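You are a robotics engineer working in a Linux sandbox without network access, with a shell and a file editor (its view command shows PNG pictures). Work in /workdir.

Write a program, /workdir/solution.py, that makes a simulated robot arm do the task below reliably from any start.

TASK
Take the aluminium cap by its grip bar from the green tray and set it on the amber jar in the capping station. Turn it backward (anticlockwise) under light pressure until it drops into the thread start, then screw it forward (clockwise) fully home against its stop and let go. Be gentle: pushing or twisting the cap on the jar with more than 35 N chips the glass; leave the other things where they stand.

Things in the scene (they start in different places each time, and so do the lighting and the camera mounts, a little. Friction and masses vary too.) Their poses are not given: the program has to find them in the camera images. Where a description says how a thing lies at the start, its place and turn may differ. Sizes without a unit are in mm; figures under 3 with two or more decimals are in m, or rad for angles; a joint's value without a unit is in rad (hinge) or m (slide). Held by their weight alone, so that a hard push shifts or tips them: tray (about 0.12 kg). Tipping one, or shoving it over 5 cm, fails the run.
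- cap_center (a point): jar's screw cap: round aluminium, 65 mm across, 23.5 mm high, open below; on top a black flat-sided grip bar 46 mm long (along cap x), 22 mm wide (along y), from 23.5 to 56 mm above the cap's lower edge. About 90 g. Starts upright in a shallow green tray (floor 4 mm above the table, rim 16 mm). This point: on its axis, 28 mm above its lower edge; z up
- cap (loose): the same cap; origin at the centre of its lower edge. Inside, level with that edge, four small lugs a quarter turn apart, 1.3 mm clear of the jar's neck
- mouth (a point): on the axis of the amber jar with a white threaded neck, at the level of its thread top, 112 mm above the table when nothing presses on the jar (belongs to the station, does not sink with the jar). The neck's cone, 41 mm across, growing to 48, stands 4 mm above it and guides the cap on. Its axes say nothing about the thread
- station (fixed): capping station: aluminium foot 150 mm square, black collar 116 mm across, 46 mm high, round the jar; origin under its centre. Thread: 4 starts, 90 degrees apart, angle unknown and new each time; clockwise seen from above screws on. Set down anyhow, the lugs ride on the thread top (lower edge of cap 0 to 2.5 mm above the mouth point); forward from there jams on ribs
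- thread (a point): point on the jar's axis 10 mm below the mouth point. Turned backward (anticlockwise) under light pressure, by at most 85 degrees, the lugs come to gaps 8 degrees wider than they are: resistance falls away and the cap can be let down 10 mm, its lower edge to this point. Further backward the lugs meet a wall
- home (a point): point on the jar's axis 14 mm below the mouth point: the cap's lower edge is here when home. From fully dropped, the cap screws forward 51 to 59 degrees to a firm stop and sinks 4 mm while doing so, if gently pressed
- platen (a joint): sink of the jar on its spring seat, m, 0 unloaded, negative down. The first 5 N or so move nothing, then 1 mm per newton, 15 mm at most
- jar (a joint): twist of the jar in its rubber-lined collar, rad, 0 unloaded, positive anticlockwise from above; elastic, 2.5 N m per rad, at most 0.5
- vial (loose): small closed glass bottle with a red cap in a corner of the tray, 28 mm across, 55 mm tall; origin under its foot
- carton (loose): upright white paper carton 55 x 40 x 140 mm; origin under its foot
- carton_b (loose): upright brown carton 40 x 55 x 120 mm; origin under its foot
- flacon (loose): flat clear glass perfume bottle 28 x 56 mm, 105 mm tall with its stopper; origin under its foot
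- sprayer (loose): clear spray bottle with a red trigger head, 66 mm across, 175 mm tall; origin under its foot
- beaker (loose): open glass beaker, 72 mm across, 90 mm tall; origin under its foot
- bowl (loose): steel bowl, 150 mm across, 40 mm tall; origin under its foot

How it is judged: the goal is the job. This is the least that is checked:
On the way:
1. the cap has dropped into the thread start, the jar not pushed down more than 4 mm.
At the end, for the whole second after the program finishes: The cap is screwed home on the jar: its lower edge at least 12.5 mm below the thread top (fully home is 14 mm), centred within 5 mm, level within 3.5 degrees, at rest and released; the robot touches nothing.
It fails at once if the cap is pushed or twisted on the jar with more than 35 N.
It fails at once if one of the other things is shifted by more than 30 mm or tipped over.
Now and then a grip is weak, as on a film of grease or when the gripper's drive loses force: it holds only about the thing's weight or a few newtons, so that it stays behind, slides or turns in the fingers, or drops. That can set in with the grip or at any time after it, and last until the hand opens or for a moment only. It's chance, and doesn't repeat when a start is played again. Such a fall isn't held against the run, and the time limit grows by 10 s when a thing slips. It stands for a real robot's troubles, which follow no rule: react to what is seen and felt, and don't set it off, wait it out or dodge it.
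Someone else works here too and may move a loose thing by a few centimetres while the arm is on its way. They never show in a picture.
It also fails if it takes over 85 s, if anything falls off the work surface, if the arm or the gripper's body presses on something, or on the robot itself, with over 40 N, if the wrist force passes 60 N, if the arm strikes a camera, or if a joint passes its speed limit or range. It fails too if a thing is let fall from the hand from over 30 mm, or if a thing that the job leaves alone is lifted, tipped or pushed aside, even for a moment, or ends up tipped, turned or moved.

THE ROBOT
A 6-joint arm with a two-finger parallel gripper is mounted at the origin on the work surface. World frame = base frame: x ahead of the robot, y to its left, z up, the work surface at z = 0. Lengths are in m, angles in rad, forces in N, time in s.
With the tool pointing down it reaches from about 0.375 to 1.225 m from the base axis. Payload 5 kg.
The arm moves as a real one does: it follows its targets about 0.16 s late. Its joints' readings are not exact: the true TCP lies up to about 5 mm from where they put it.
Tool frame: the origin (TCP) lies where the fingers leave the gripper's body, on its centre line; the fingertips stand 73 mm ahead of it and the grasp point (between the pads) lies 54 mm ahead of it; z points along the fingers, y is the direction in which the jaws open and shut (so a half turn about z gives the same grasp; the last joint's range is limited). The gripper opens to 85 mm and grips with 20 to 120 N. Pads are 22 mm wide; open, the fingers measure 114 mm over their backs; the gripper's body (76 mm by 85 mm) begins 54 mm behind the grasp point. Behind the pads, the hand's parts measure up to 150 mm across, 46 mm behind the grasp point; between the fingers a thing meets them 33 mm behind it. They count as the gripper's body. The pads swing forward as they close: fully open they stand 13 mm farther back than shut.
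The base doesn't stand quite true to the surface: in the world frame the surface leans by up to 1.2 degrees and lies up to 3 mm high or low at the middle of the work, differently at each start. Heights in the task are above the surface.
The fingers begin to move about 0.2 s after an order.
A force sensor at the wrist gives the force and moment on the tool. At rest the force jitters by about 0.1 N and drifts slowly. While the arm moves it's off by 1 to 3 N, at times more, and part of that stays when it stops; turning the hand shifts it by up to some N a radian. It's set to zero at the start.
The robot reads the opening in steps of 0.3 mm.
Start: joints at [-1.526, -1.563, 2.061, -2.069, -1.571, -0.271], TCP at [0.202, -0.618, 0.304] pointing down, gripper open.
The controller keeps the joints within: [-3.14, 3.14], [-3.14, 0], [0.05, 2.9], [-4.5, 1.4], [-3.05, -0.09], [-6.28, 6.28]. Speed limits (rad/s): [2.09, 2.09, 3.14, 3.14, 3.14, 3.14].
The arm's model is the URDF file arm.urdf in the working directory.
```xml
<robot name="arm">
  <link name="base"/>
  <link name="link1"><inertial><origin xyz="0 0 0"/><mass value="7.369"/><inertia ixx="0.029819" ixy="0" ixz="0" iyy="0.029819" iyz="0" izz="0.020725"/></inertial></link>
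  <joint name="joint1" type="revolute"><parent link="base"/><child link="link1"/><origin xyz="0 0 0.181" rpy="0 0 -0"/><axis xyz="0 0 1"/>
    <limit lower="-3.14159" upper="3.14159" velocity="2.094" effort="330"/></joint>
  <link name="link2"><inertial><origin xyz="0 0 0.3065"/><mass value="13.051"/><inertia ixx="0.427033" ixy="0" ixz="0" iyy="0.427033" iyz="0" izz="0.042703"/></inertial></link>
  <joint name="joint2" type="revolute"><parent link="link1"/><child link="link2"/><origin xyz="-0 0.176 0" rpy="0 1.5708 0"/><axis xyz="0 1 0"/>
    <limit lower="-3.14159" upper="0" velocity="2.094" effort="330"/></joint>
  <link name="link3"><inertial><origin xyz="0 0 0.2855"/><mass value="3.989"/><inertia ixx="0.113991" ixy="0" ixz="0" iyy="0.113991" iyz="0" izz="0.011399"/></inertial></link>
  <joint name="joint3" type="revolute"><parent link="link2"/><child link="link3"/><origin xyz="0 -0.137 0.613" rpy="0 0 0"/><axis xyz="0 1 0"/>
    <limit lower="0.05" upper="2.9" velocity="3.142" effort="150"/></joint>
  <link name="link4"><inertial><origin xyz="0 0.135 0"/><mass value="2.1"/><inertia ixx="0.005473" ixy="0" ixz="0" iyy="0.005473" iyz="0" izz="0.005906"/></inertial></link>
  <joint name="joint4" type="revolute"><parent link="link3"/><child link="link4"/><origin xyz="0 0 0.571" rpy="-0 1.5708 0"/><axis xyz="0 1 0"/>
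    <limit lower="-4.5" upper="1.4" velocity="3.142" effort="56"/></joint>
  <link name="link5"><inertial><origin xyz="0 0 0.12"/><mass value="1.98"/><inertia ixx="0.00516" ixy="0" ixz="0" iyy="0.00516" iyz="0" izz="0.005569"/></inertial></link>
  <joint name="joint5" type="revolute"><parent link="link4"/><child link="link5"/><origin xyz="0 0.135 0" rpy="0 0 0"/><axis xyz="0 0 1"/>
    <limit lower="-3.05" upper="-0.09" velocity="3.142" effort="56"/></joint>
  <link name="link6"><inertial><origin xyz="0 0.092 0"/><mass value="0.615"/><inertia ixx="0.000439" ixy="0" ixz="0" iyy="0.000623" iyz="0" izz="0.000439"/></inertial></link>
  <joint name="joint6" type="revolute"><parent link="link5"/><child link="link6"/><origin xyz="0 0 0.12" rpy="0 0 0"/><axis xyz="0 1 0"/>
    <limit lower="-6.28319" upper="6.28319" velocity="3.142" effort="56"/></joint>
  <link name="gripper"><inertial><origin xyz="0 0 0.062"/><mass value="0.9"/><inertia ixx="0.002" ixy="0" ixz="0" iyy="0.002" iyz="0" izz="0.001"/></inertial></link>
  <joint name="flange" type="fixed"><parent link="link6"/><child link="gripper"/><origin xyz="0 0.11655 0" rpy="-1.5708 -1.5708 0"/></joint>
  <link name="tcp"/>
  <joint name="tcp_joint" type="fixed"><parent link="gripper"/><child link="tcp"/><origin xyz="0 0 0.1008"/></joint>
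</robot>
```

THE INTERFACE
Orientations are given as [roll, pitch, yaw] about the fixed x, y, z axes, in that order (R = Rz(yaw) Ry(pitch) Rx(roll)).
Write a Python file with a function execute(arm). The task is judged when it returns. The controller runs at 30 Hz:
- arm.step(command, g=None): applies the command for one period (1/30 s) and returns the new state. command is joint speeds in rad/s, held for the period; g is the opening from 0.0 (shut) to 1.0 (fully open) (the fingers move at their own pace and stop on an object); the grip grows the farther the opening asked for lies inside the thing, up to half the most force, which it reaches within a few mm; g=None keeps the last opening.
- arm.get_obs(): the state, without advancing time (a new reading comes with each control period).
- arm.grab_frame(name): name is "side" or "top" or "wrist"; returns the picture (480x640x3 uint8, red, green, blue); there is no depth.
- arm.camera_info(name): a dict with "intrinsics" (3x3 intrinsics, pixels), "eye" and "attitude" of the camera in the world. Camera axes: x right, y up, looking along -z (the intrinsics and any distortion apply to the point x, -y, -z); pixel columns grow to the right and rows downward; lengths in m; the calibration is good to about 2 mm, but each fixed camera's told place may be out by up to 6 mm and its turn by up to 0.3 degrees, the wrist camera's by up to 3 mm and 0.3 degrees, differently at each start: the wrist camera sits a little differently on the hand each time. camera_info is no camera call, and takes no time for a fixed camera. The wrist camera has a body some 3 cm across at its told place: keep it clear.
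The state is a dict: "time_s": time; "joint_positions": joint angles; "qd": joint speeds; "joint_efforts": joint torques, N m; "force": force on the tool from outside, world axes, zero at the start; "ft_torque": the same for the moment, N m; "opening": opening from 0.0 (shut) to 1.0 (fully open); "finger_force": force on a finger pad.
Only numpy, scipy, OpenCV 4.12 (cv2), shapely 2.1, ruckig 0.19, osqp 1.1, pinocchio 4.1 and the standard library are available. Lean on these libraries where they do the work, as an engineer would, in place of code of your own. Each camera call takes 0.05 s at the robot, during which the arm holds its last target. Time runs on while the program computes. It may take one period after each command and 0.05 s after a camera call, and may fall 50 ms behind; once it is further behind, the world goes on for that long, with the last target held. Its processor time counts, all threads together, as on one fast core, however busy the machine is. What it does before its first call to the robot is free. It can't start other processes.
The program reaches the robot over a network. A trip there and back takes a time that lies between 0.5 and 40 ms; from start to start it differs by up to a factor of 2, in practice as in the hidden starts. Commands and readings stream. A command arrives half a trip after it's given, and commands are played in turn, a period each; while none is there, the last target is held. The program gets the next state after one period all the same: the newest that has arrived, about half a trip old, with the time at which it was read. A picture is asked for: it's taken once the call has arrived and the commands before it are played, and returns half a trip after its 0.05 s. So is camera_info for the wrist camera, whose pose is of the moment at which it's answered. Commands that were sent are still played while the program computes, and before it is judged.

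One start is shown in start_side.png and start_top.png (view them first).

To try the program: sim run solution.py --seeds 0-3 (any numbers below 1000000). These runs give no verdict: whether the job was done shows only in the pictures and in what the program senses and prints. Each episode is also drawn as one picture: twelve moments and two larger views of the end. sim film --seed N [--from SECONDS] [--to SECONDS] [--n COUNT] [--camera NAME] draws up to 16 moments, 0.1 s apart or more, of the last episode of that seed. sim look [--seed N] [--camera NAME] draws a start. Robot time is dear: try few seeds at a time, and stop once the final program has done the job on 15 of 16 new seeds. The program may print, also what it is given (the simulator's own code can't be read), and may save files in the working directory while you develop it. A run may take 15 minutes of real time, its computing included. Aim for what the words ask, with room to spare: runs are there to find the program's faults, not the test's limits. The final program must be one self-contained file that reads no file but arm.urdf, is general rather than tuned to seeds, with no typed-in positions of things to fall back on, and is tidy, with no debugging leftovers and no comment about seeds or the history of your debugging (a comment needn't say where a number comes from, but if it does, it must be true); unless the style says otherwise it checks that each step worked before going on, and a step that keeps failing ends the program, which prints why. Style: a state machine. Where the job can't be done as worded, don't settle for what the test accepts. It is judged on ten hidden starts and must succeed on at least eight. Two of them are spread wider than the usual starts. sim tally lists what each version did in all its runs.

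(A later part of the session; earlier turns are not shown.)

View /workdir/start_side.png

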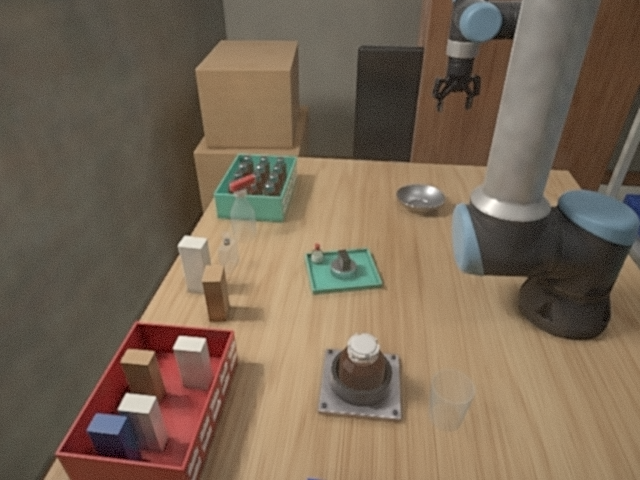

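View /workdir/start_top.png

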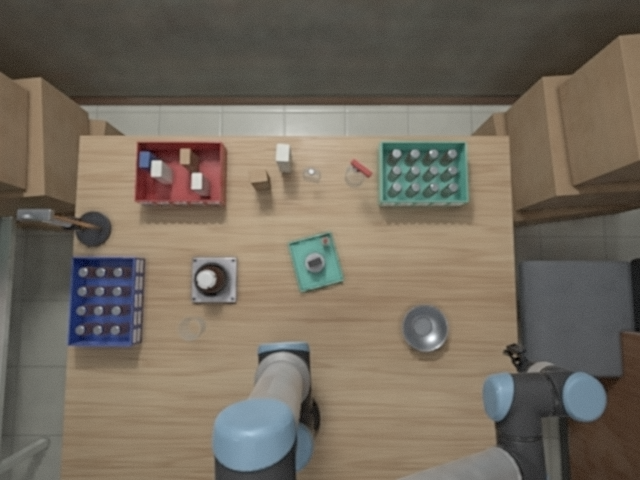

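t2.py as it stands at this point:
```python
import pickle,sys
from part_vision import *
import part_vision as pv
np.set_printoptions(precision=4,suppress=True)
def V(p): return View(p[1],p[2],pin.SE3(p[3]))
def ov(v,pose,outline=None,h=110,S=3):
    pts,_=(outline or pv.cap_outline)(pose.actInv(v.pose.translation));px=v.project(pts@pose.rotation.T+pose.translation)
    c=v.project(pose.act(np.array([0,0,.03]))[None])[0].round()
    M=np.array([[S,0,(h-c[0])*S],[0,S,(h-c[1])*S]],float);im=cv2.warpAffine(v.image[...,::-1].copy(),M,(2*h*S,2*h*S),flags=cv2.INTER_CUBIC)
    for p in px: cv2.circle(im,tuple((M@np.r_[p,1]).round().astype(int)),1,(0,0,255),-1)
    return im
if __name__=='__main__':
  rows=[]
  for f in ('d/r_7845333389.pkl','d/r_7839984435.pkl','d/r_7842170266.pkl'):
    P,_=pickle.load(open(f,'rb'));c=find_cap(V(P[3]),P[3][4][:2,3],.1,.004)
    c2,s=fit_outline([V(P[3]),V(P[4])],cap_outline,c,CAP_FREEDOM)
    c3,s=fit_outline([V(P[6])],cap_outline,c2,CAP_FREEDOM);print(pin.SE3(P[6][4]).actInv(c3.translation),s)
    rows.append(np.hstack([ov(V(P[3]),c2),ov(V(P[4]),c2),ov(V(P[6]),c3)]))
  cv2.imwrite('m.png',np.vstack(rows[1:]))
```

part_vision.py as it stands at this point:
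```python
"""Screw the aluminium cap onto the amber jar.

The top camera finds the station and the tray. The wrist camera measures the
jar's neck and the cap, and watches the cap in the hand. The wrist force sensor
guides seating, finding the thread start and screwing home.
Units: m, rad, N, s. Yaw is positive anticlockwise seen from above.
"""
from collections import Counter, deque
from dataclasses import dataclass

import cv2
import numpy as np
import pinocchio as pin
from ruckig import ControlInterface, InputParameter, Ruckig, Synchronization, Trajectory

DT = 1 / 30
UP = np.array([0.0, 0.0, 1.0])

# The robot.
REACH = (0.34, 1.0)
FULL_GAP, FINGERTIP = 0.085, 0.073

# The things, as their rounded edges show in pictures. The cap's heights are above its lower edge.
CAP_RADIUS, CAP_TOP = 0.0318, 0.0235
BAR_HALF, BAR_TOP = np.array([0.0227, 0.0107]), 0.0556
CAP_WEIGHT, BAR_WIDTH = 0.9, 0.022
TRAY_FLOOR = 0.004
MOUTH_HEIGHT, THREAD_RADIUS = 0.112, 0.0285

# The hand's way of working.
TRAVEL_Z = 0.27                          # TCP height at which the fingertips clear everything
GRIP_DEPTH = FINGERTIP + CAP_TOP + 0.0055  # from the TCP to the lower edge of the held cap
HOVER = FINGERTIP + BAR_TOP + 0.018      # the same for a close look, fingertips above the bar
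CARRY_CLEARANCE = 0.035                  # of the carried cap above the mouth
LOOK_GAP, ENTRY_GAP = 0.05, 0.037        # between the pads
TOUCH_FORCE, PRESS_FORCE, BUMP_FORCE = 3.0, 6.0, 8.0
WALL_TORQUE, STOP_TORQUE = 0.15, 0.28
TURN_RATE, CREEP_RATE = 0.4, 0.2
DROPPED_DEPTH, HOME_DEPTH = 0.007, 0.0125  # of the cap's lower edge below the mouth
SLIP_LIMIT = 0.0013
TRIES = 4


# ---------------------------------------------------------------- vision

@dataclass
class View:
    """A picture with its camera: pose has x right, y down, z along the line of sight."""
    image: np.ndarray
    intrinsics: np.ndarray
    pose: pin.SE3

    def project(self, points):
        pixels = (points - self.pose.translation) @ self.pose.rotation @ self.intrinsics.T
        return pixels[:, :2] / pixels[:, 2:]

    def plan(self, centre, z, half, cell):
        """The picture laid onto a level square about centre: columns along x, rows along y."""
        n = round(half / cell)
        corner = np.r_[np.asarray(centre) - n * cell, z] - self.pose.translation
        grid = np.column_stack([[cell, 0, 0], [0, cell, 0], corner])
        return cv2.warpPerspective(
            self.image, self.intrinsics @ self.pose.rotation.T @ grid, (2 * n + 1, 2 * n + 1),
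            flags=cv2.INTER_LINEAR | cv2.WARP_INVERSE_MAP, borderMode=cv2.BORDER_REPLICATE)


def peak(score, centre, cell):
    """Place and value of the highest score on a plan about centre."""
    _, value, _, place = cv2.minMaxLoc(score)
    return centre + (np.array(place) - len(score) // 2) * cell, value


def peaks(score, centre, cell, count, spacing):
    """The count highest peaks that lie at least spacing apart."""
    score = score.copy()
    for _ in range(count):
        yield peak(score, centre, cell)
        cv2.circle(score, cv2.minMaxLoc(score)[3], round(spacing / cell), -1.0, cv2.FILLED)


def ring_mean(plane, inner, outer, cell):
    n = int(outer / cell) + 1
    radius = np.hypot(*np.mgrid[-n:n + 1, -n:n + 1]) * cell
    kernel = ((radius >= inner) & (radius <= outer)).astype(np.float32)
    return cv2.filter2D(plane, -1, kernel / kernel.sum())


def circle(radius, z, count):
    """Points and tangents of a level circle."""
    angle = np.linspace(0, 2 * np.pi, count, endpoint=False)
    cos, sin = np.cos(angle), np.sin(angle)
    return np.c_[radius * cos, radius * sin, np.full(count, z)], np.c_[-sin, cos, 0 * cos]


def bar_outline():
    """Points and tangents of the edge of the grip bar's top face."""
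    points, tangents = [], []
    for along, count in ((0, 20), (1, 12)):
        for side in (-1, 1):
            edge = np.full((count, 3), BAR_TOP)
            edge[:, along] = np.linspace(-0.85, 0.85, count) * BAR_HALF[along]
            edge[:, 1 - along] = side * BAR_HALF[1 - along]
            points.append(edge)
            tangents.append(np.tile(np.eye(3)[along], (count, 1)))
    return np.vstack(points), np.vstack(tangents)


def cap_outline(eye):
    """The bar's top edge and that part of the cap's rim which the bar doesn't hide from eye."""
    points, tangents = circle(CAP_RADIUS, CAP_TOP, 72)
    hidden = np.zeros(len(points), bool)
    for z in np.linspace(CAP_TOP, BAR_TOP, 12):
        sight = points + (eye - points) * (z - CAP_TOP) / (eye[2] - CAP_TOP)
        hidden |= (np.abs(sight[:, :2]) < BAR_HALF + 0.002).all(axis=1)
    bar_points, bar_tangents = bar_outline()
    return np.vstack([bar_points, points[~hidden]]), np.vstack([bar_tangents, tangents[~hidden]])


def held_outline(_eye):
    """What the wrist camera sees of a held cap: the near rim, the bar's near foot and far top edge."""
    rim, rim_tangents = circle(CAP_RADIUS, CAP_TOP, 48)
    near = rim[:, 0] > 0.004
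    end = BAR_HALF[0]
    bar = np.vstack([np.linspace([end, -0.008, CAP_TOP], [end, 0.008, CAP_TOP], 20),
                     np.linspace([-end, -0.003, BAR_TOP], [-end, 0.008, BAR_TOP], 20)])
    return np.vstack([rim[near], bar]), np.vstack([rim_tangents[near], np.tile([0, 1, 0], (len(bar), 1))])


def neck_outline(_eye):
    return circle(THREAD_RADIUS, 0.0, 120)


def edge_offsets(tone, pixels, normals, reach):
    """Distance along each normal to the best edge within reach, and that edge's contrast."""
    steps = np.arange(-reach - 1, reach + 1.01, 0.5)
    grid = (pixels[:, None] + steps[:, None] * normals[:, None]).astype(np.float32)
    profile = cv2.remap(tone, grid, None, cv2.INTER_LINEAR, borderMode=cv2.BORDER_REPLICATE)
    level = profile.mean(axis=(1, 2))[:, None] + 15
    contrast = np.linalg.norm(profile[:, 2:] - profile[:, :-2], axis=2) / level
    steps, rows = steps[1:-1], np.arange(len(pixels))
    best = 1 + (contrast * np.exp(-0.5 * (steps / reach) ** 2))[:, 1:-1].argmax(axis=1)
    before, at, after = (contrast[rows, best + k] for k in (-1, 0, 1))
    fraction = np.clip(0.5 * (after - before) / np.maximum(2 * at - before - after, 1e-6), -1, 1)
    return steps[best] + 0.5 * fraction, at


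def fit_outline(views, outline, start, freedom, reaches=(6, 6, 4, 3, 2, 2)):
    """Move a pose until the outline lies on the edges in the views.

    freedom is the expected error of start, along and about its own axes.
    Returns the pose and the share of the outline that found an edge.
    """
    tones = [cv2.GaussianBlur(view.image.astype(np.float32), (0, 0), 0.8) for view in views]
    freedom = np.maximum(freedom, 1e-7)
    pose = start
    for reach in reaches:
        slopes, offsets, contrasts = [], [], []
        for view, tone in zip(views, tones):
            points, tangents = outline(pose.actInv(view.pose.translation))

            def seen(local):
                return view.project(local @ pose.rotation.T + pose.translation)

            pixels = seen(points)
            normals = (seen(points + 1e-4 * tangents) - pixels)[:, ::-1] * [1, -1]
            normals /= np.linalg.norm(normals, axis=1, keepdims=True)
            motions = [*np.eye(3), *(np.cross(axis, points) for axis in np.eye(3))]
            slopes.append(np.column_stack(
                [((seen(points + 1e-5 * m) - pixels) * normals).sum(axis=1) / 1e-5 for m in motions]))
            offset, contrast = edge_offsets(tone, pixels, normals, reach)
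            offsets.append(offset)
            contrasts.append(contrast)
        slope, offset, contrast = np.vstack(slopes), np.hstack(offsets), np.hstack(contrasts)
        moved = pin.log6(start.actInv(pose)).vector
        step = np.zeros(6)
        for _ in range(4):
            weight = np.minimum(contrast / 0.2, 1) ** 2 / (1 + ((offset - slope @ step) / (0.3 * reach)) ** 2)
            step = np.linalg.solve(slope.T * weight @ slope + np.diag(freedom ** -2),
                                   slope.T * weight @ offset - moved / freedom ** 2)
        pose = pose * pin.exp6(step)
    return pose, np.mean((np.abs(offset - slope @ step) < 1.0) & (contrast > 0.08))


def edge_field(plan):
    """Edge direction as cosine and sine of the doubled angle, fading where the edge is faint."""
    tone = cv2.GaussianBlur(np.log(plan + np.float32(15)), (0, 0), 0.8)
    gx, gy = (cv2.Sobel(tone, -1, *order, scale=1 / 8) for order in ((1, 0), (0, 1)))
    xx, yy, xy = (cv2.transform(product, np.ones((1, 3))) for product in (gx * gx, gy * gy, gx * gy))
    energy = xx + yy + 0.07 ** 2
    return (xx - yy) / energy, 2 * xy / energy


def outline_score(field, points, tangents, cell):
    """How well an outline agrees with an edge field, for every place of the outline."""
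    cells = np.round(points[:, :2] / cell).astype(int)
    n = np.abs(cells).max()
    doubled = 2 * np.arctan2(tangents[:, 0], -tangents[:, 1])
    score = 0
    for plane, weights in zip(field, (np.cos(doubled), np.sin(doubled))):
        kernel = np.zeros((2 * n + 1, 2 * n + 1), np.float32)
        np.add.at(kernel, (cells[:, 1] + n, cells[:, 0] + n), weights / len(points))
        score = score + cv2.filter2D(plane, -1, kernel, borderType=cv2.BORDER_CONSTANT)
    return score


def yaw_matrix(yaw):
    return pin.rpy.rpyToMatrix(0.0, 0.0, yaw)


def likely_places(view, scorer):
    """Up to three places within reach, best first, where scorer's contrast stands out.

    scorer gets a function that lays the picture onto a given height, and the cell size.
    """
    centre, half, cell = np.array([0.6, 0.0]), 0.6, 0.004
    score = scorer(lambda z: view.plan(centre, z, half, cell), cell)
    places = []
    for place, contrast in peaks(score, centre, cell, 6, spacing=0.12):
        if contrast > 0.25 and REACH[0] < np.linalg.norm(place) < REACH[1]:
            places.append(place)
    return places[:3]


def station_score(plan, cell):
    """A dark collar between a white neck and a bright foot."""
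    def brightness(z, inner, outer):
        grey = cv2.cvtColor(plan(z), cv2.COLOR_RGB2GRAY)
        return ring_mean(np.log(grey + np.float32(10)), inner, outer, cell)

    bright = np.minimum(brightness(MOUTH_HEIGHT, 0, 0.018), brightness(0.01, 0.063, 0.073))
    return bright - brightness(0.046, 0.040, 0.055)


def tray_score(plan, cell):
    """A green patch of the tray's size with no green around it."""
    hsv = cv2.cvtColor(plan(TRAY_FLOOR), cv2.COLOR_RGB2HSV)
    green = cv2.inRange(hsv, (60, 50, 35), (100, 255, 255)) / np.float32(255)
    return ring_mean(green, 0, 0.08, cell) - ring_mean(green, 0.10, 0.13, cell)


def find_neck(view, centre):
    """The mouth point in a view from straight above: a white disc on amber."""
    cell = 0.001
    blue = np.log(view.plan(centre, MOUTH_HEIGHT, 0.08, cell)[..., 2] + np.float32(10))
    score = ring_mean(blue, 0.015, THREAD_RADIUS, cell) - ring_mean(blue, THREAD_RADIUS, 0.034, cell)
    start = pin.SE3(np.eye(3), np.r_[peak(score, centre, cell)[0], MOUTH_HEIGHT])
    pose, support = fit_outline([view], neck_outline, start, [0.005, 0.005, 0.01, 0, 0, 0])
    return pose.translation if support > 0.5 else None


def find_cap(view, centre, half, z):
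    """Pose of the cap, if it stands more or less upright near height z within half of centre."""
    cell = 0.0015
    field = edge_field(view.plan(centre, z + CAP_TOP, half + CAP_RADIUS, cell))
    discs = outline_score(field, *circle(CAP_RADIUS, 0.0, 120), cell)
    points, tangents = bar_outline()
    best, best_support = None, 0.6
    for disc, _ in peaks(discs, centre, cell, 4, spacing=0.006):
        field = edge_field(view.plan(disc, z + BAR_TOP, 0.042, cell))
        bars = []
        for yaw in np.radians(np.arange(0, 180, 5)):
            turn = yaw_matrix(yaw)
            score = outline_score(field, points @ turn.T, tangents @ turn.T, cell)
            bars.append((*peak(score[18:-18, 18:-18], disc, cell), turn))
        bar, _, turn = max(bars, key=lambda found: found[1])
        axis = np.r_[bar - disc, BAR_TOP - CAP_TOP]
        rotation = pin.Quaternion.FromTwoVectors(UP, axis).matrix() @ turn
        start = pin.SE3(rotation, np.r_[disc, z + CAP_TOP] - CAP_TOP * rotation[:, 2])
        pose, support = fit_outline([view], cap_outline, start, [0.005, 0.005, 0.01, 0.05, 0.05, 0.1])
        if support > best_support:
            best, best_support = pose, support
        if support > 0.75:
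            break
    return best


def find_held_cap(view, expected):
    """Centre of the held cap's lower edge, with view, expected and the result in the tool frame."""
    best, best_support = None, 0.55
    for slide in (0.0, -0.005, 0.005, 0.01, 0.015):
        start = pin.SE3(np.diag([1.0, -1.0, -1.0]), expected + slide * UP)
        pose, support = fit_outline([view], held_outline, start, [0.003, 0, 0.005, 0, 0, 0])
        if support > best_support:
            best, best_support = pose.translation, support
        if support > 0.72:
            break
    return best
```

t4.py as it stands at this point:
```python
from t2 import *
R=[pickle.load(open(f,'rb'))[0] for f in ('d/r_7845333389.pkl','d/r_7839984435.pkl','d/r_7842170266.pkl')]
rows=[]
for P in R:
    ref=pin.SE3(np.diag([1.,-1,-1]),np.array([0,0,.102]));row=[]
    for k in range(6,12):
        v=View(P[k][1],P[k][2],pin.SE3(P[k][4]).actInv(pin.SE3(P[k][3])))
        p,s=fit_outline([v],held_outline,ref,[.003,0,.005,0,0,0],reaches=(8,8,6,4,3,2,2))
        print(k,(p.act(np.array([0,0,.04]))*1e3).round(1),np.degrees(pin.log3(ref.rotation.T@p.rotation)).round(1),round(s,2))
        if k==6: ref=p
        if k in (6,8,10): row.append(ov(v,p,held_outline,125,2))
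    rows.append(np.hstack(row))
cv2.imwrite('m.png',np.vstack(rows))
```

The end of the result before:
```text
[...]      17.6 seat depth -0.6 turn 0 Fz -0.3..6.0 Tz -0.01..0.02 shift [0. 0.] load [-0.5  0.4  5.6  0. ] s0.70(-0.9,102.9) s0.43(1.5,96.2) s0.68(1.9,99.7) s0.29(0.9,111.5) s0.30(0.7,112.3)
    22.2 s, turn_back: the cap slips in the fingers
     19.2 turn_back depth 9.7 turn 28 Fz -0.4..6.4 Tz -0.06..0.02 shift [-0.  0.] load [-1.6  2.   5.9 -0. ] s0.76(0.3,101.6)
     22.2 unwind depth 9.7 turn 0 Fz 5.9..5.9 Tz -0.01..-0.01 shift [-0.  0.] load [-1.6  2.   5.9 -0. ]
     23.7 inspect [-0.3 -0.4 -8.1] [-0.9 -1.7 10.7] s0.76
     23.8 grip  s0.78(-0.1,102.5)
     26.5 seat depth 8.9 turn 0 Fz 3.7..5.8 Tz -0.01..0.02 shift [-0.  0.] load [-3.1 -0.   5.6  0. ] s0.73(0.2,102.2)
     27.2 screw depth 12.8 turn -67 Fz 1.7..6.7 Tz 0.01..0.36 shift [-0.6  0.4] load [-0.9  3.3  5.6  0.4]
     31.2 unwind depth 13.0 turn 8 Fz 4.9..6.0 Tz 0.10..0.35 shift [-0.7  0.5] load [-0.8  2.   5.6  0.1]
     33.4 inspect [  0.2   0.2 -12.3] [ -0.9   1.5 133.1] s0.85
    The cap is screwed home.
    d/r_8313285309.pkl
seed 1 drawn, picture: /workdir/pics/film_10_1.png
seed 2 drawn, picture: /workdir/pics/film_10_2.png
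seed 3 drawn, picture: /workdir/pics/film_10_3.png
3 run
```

```bash
cd /workdir; cat > t4.py <<'E'
from t2 import *
row=[]
for f,ks in (('d/r_8313285309.pkl',(5,7,8,9)),('d/r_8302951107.pkl',(5,7,8,9))):
    P=pickle.load(open(f,'rb'))[0];r=[]
    for k in ks:
        v=View(P[k][1],P[k][2],pin.SE3(P[k][4]).actInv(pin.SE3(P[k][3])))
        p=find_held_cap(v,np.array([-.0008,0,.103]));print(p)
        r.append(ov(v,pin.SE3(np.diag([1.,-1,-1]),p),held_outline,120,2))
    row.append(np.hstack(r))
cv2.imwrite('m.png',np.vstack(row))
E
python t4.py
```

View /workdir/m.png

View /workdir/pics/film_10_3.png

```text
[-0.0009 -0.      0.1031]
[ 0.0019 -0.      0.0997]
[-0.0008  0.      0.1029]
[ 0.0003 -0.      0.1016]
[-0.001  -0.      0.1033]
[-0.0008 -0.      0.1029]
[-0.0008 -0.      0.1029]
[-0.001  -0.      0.1032]
```

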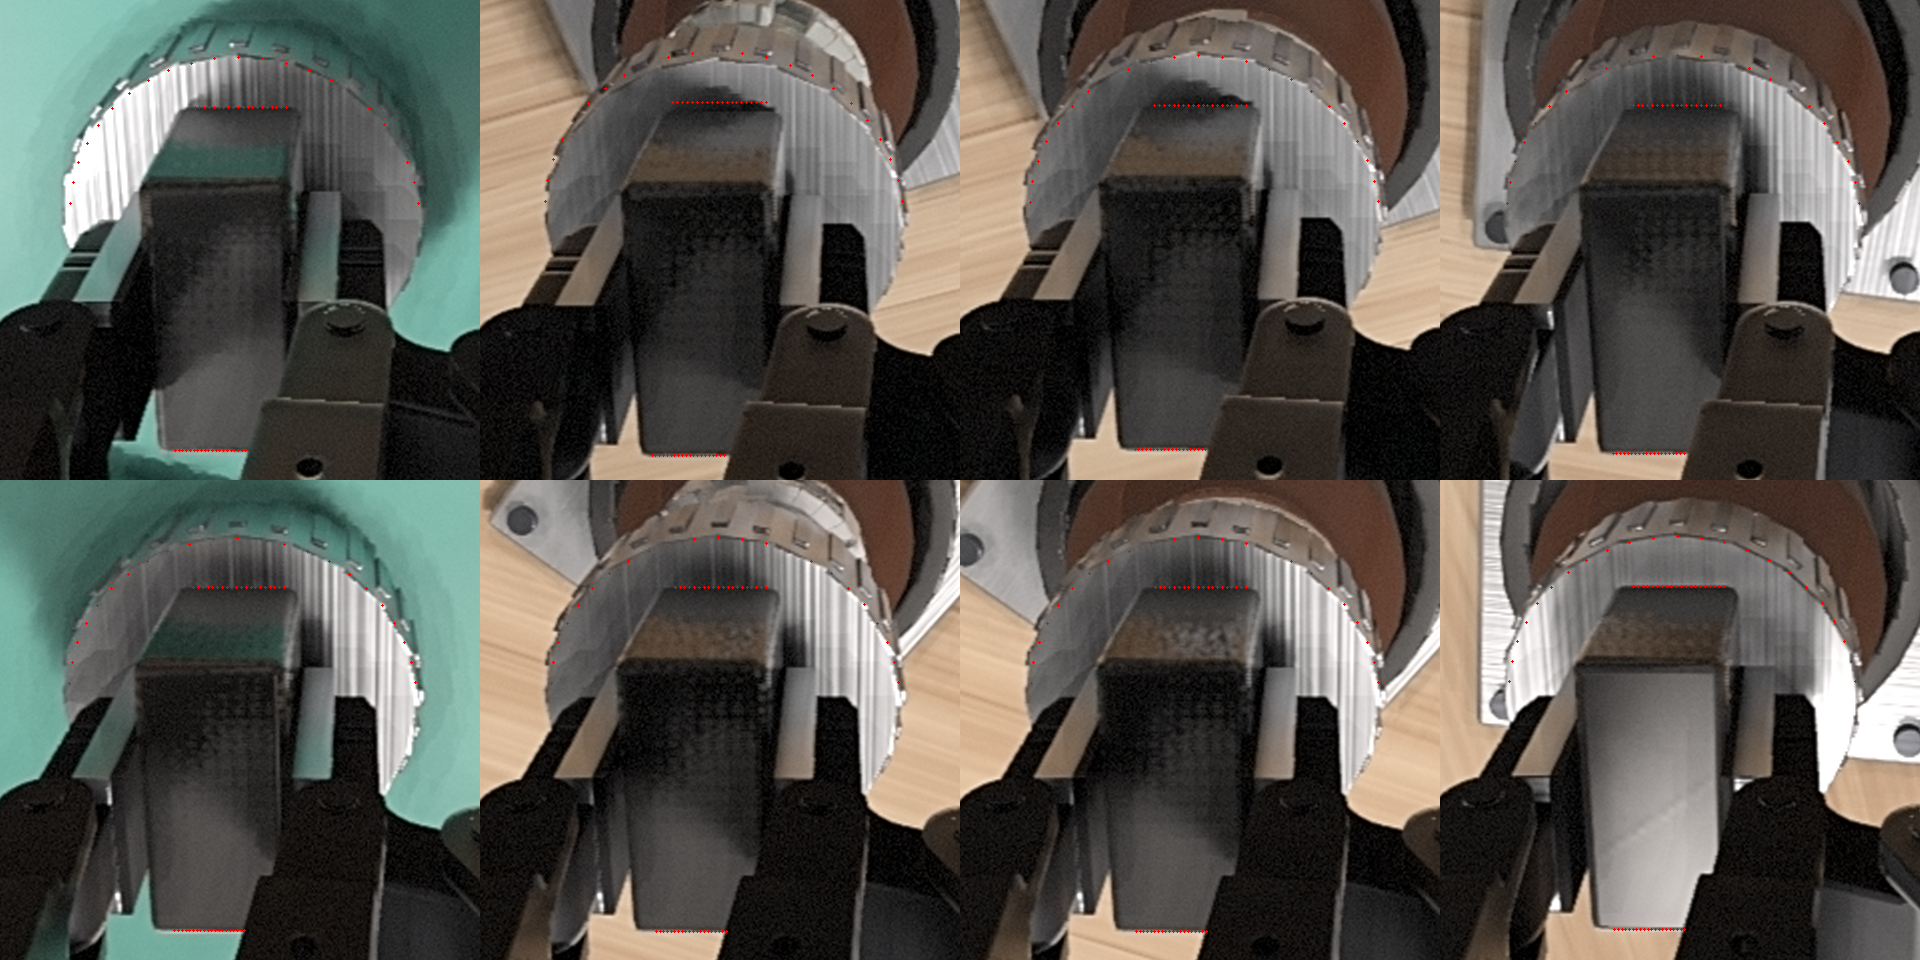

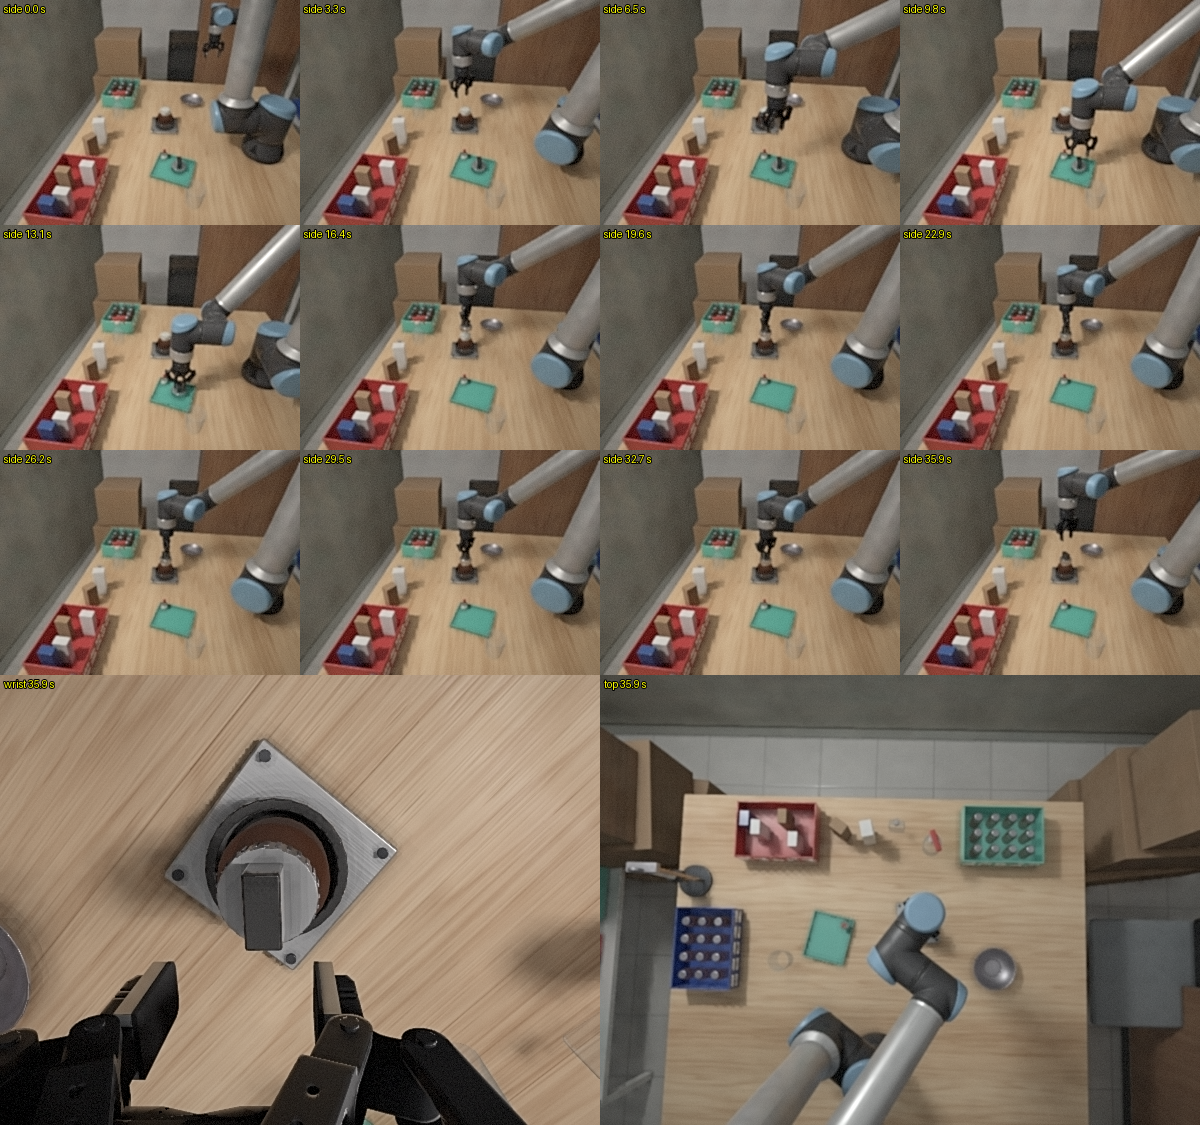

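```bash
cd /workdir; python - <<'E'
s=open('part_vision.py').read()
s=s.replace("0.0318, 0.0235","0.0319, 0.0235").replace("[0.0227, 0.0107]","[0.0228, 0.0108]").replace("0.112, 0.0285","0.112, 0.02845")
s=s.replace("reaches=(6, 6, 4, 3, 2, 2)):","tolerance=1.0):").replace("for reach in reaches:","for reach in (6, 6, 4, 3, 2, 2):").replace("slope @ step) < 1.0)","slope @ step) < tolerance)")
s=s.replace("the share of the outline that found an edge.","the share of the outline that has an edge within tolerance pixels.")
s=s[:s.index('def find_held_cap')]+'''def find_hang(view, expected):
    """How far the held cap's lower edge is from the TCP, with view in the tool frame.

    None if the cap isn't upright on the tool's axis.
    """
    best, best_support = None, 0.55
    for slide in (0.0, -0.005, 0.005, 0.01, 0.015):
        start = pin.SE3(np.diag([1.0, -1.0, -1.0]), (expected + slide) * UP)
        pose, support = fit_outline([view], held_outline, start, [0, 0, 0.005, 0, 0, 0], tolerance=1.6)
        if support > best_support:
            best, best_support = pose.translation[2], support
        if support > 0.65:
            break
    return best
'''
open('part_vision.py','w').write(s)
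E
cat > t4.py <<'E'
from t2 import *
of=pv.fit_outline;S=[]
def f(*a,**k):
    r=of(*a,**k);S.append(r[1]);return r
pv.fit_outline=f
for fn,ks in (('d/r_8308310638.pkl',range(5,10)),('d/r_8313285309.pkl',(5,6,7,8,9,11,12)),('d/r_8302951107.pkl',range(5,10)),('d/r_7845333389.pkl',range(6,12)),('d/r_7839984435.pkl',range(6,12)),('d/r_7842170266.pkl',range(6,12))):
    P=pickle.load(open(fn,'rb'))[0]
    for name,D in (('0',pin.SE3.Identity()),('x+1',pin.SE3(np.eye(3),np.array([.001,0,0]))),('x-1',pin.SE3(np.eye(3),np.array([-.001,0,0]))),('x+3',pin.SE3(np.eye(3),np.array([.003,0,0]))),('x-3',pin.SE3(np.eye(3),np.array([-.003,0,0]))),('p8',pin.SE3(np.eye(3),.057*UP)*pin.exp6(np.array([0,0,0,0,.14,0]))*pin.SE3(np.eye(3),-.057*UP))):
      o=[]
      for k in ks:
        v=View(P[k][1],P[k][2],D*pin.SE3(P[k][4]).actInv(pin.SE3(P[k][3])));S.clear()
        p=find_hang(v,.102);o.append('%s/%.2f'%(p and round(p*1e3,1),max(S)))
      print(name,*o)
    v=V(P[-1]);c=find_cap(v,P[-1][4][:2,3],.015,.105);print('   ',c.translation[2]-np.mean([find_neck(V(P[k]),P[k][3][:2,3])[2] for k in (1,2)]))
E
python t4.py
```

```text
0 102.3/0.94 102.3/0.94 102.1/0.89 102.1/0.94 102.0/0.90
x+1 103.6/0.81 103.6/0.83 103.5/0.83 103.5/0.87 103.4/0.83
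x-1 101.1/0.65 101.1/0.65 101.0/0.65 101.0/0.59 100.9/0.60
x+3 None/0.46 None/0.46 None/0.54 109.8/0.57 None/0.51
x-3 None/0.44 None/0.46 None/0.51 None/0.51 None/0.49
p8 None/0.48 None/0.48 None/0.51 None/0.51 None/0.48
    -0.014004209325257408
0 100.1/0.70 101.5/0.92 102.1/0.65 102.0/0.65 102.1/0.86 102.5/0.81 102.6/0.79
x+1 103.4/0.87 103.6/0.86 103.2/0.81 103.2/0.78 103.3/0.76 103.7/0.84 103.8/0.83
x-1 97.6/0.65 101.3/0.56 100.9/0.73 100.9/0.75 101.0/0.79 101.4/0.75 101.4/0.75
x+3 None/0.44 None/0.46 105.7/0.56 105.6/0.57 105.7/0.60 106.1/0.62 None/0.54
x-3 98.7/0.59 99.0/0.60 98.5/0.73 98.5/0.67 None/0.51 None/0.54 None/0.52
p8 103.6/0.59 None/0.54 103.4/0.56 103.4/0.60 103.5/0.56 104.0/0.60 None/0.54
    -0.013334172590777071
0 None/0.54 None/0.52 102.1/0.75 102.1/0.76 102.0/0.59
x+1 103.4/0.78 103.4/0.81 103.3/0.86 103.3/0.83 103.1/0.92
x-1 97.7/0.59 97.7/0.60 97.7/0.62 97.7/0.60 97.5/0.60
x+3 None/0.51 None/0.51 105.6/0.62 105.6/0.60 108.2/0.59
x-3 None/0.48 98.9/0.56 98.7/0.67 98.7/0.60 None/0.49
p8 None/0.52 103.7/0.57 103.6/0.68 103.6/0.63 108.0/0.56
    -0.014093340868718343
0 100.6/0.95 100.5/0.94 100.5/0.87 100.5/0.86 100.5/0.84 100.4/0.92
x+1 101.8/0.86 101.7/0.87 101.7/0.86 101.7/0.86 101.7/0.86 101.6/0.92
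x-1 None/0.48 None/0.54 None/0.52 None/0.54 None/0.51 123.3/0.60
x+3 None/0.48 None/0.51 107.1/0.56 None/0.54 None/0.54 107.0/0.63
x-3 None/0.48 None/0.46 None/0.52 None/0.48 None/0.48 117.0/0.56
p8 None/0.49 None/0.51 None/0.54 106.3/0.59 None/0.52 106.3/0.59
    6.271610382847792e-05
0 102.0/0.81 102.0/0.83 101.6/0.95 101.7/0.90 101.6/0.94 101.7/0.94
x+1 103.3/0.70 103.3/0.75 103.1/0.76 103.1/0.79 102.8/0.75 103.0/0.78
x-1 100.8/0.71 100.8/0.76 100.6/0.63 100.8/0.94 100.4/0.71 100.6/0.63
x+3 105.5/0.57 105.5/0.65 None/0.48 None/0.46 None/0.46 None/0.48
x-3 None/0.49 None/0.54 None/0.51 None/0.46 None/0.44 None/0.44
p8 103.4/0.59 103.4/0.65 None/0.44 None/0.44 None/0.52 None/0.46
    0.0003469763383733837
0 101.3/0.90 101.1/0.95 100.9/0.97 101.0/0.98 101.0/0.97 101.0/0.84
x+1 102.6/0.87 102.5/0.87 102.2/0.87 102.2/0.87 102.2/0.87 102.2/0.89
x-1 97.1/0.68 125.6/0.57 99.7/0.60 99.8/0.57 99.8/0.59 99.8/0.56
x+3 None/0.51 104.7/0.65 None/0.52 None/0.52 None/0.51 107.8/0.68
x-3 97.8/0.63 97.7/0.59 None/0.52 None/0.49 120.1/0.56 None/0.54
p8 None/0.51 102.3/0.65 None/0.48 None/0.44 None/0.49 108.0/0.68
Traceback (most recent call last):
  File "/workdir/t4.py", line 14, in <module>
    v=V(P[-1]);c=find_cap(v,P[-1][4][:2,3],.015,.105);print('   ',c.translation[2]-np.mean([find_neck(V(P[k]),P[k][3][:2,3])[2] for k in (1,2)]))
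                                                                  ^^^^^^^^^^^^^
AttributeError: 'NoneType' object has no attribute 'translation'
```

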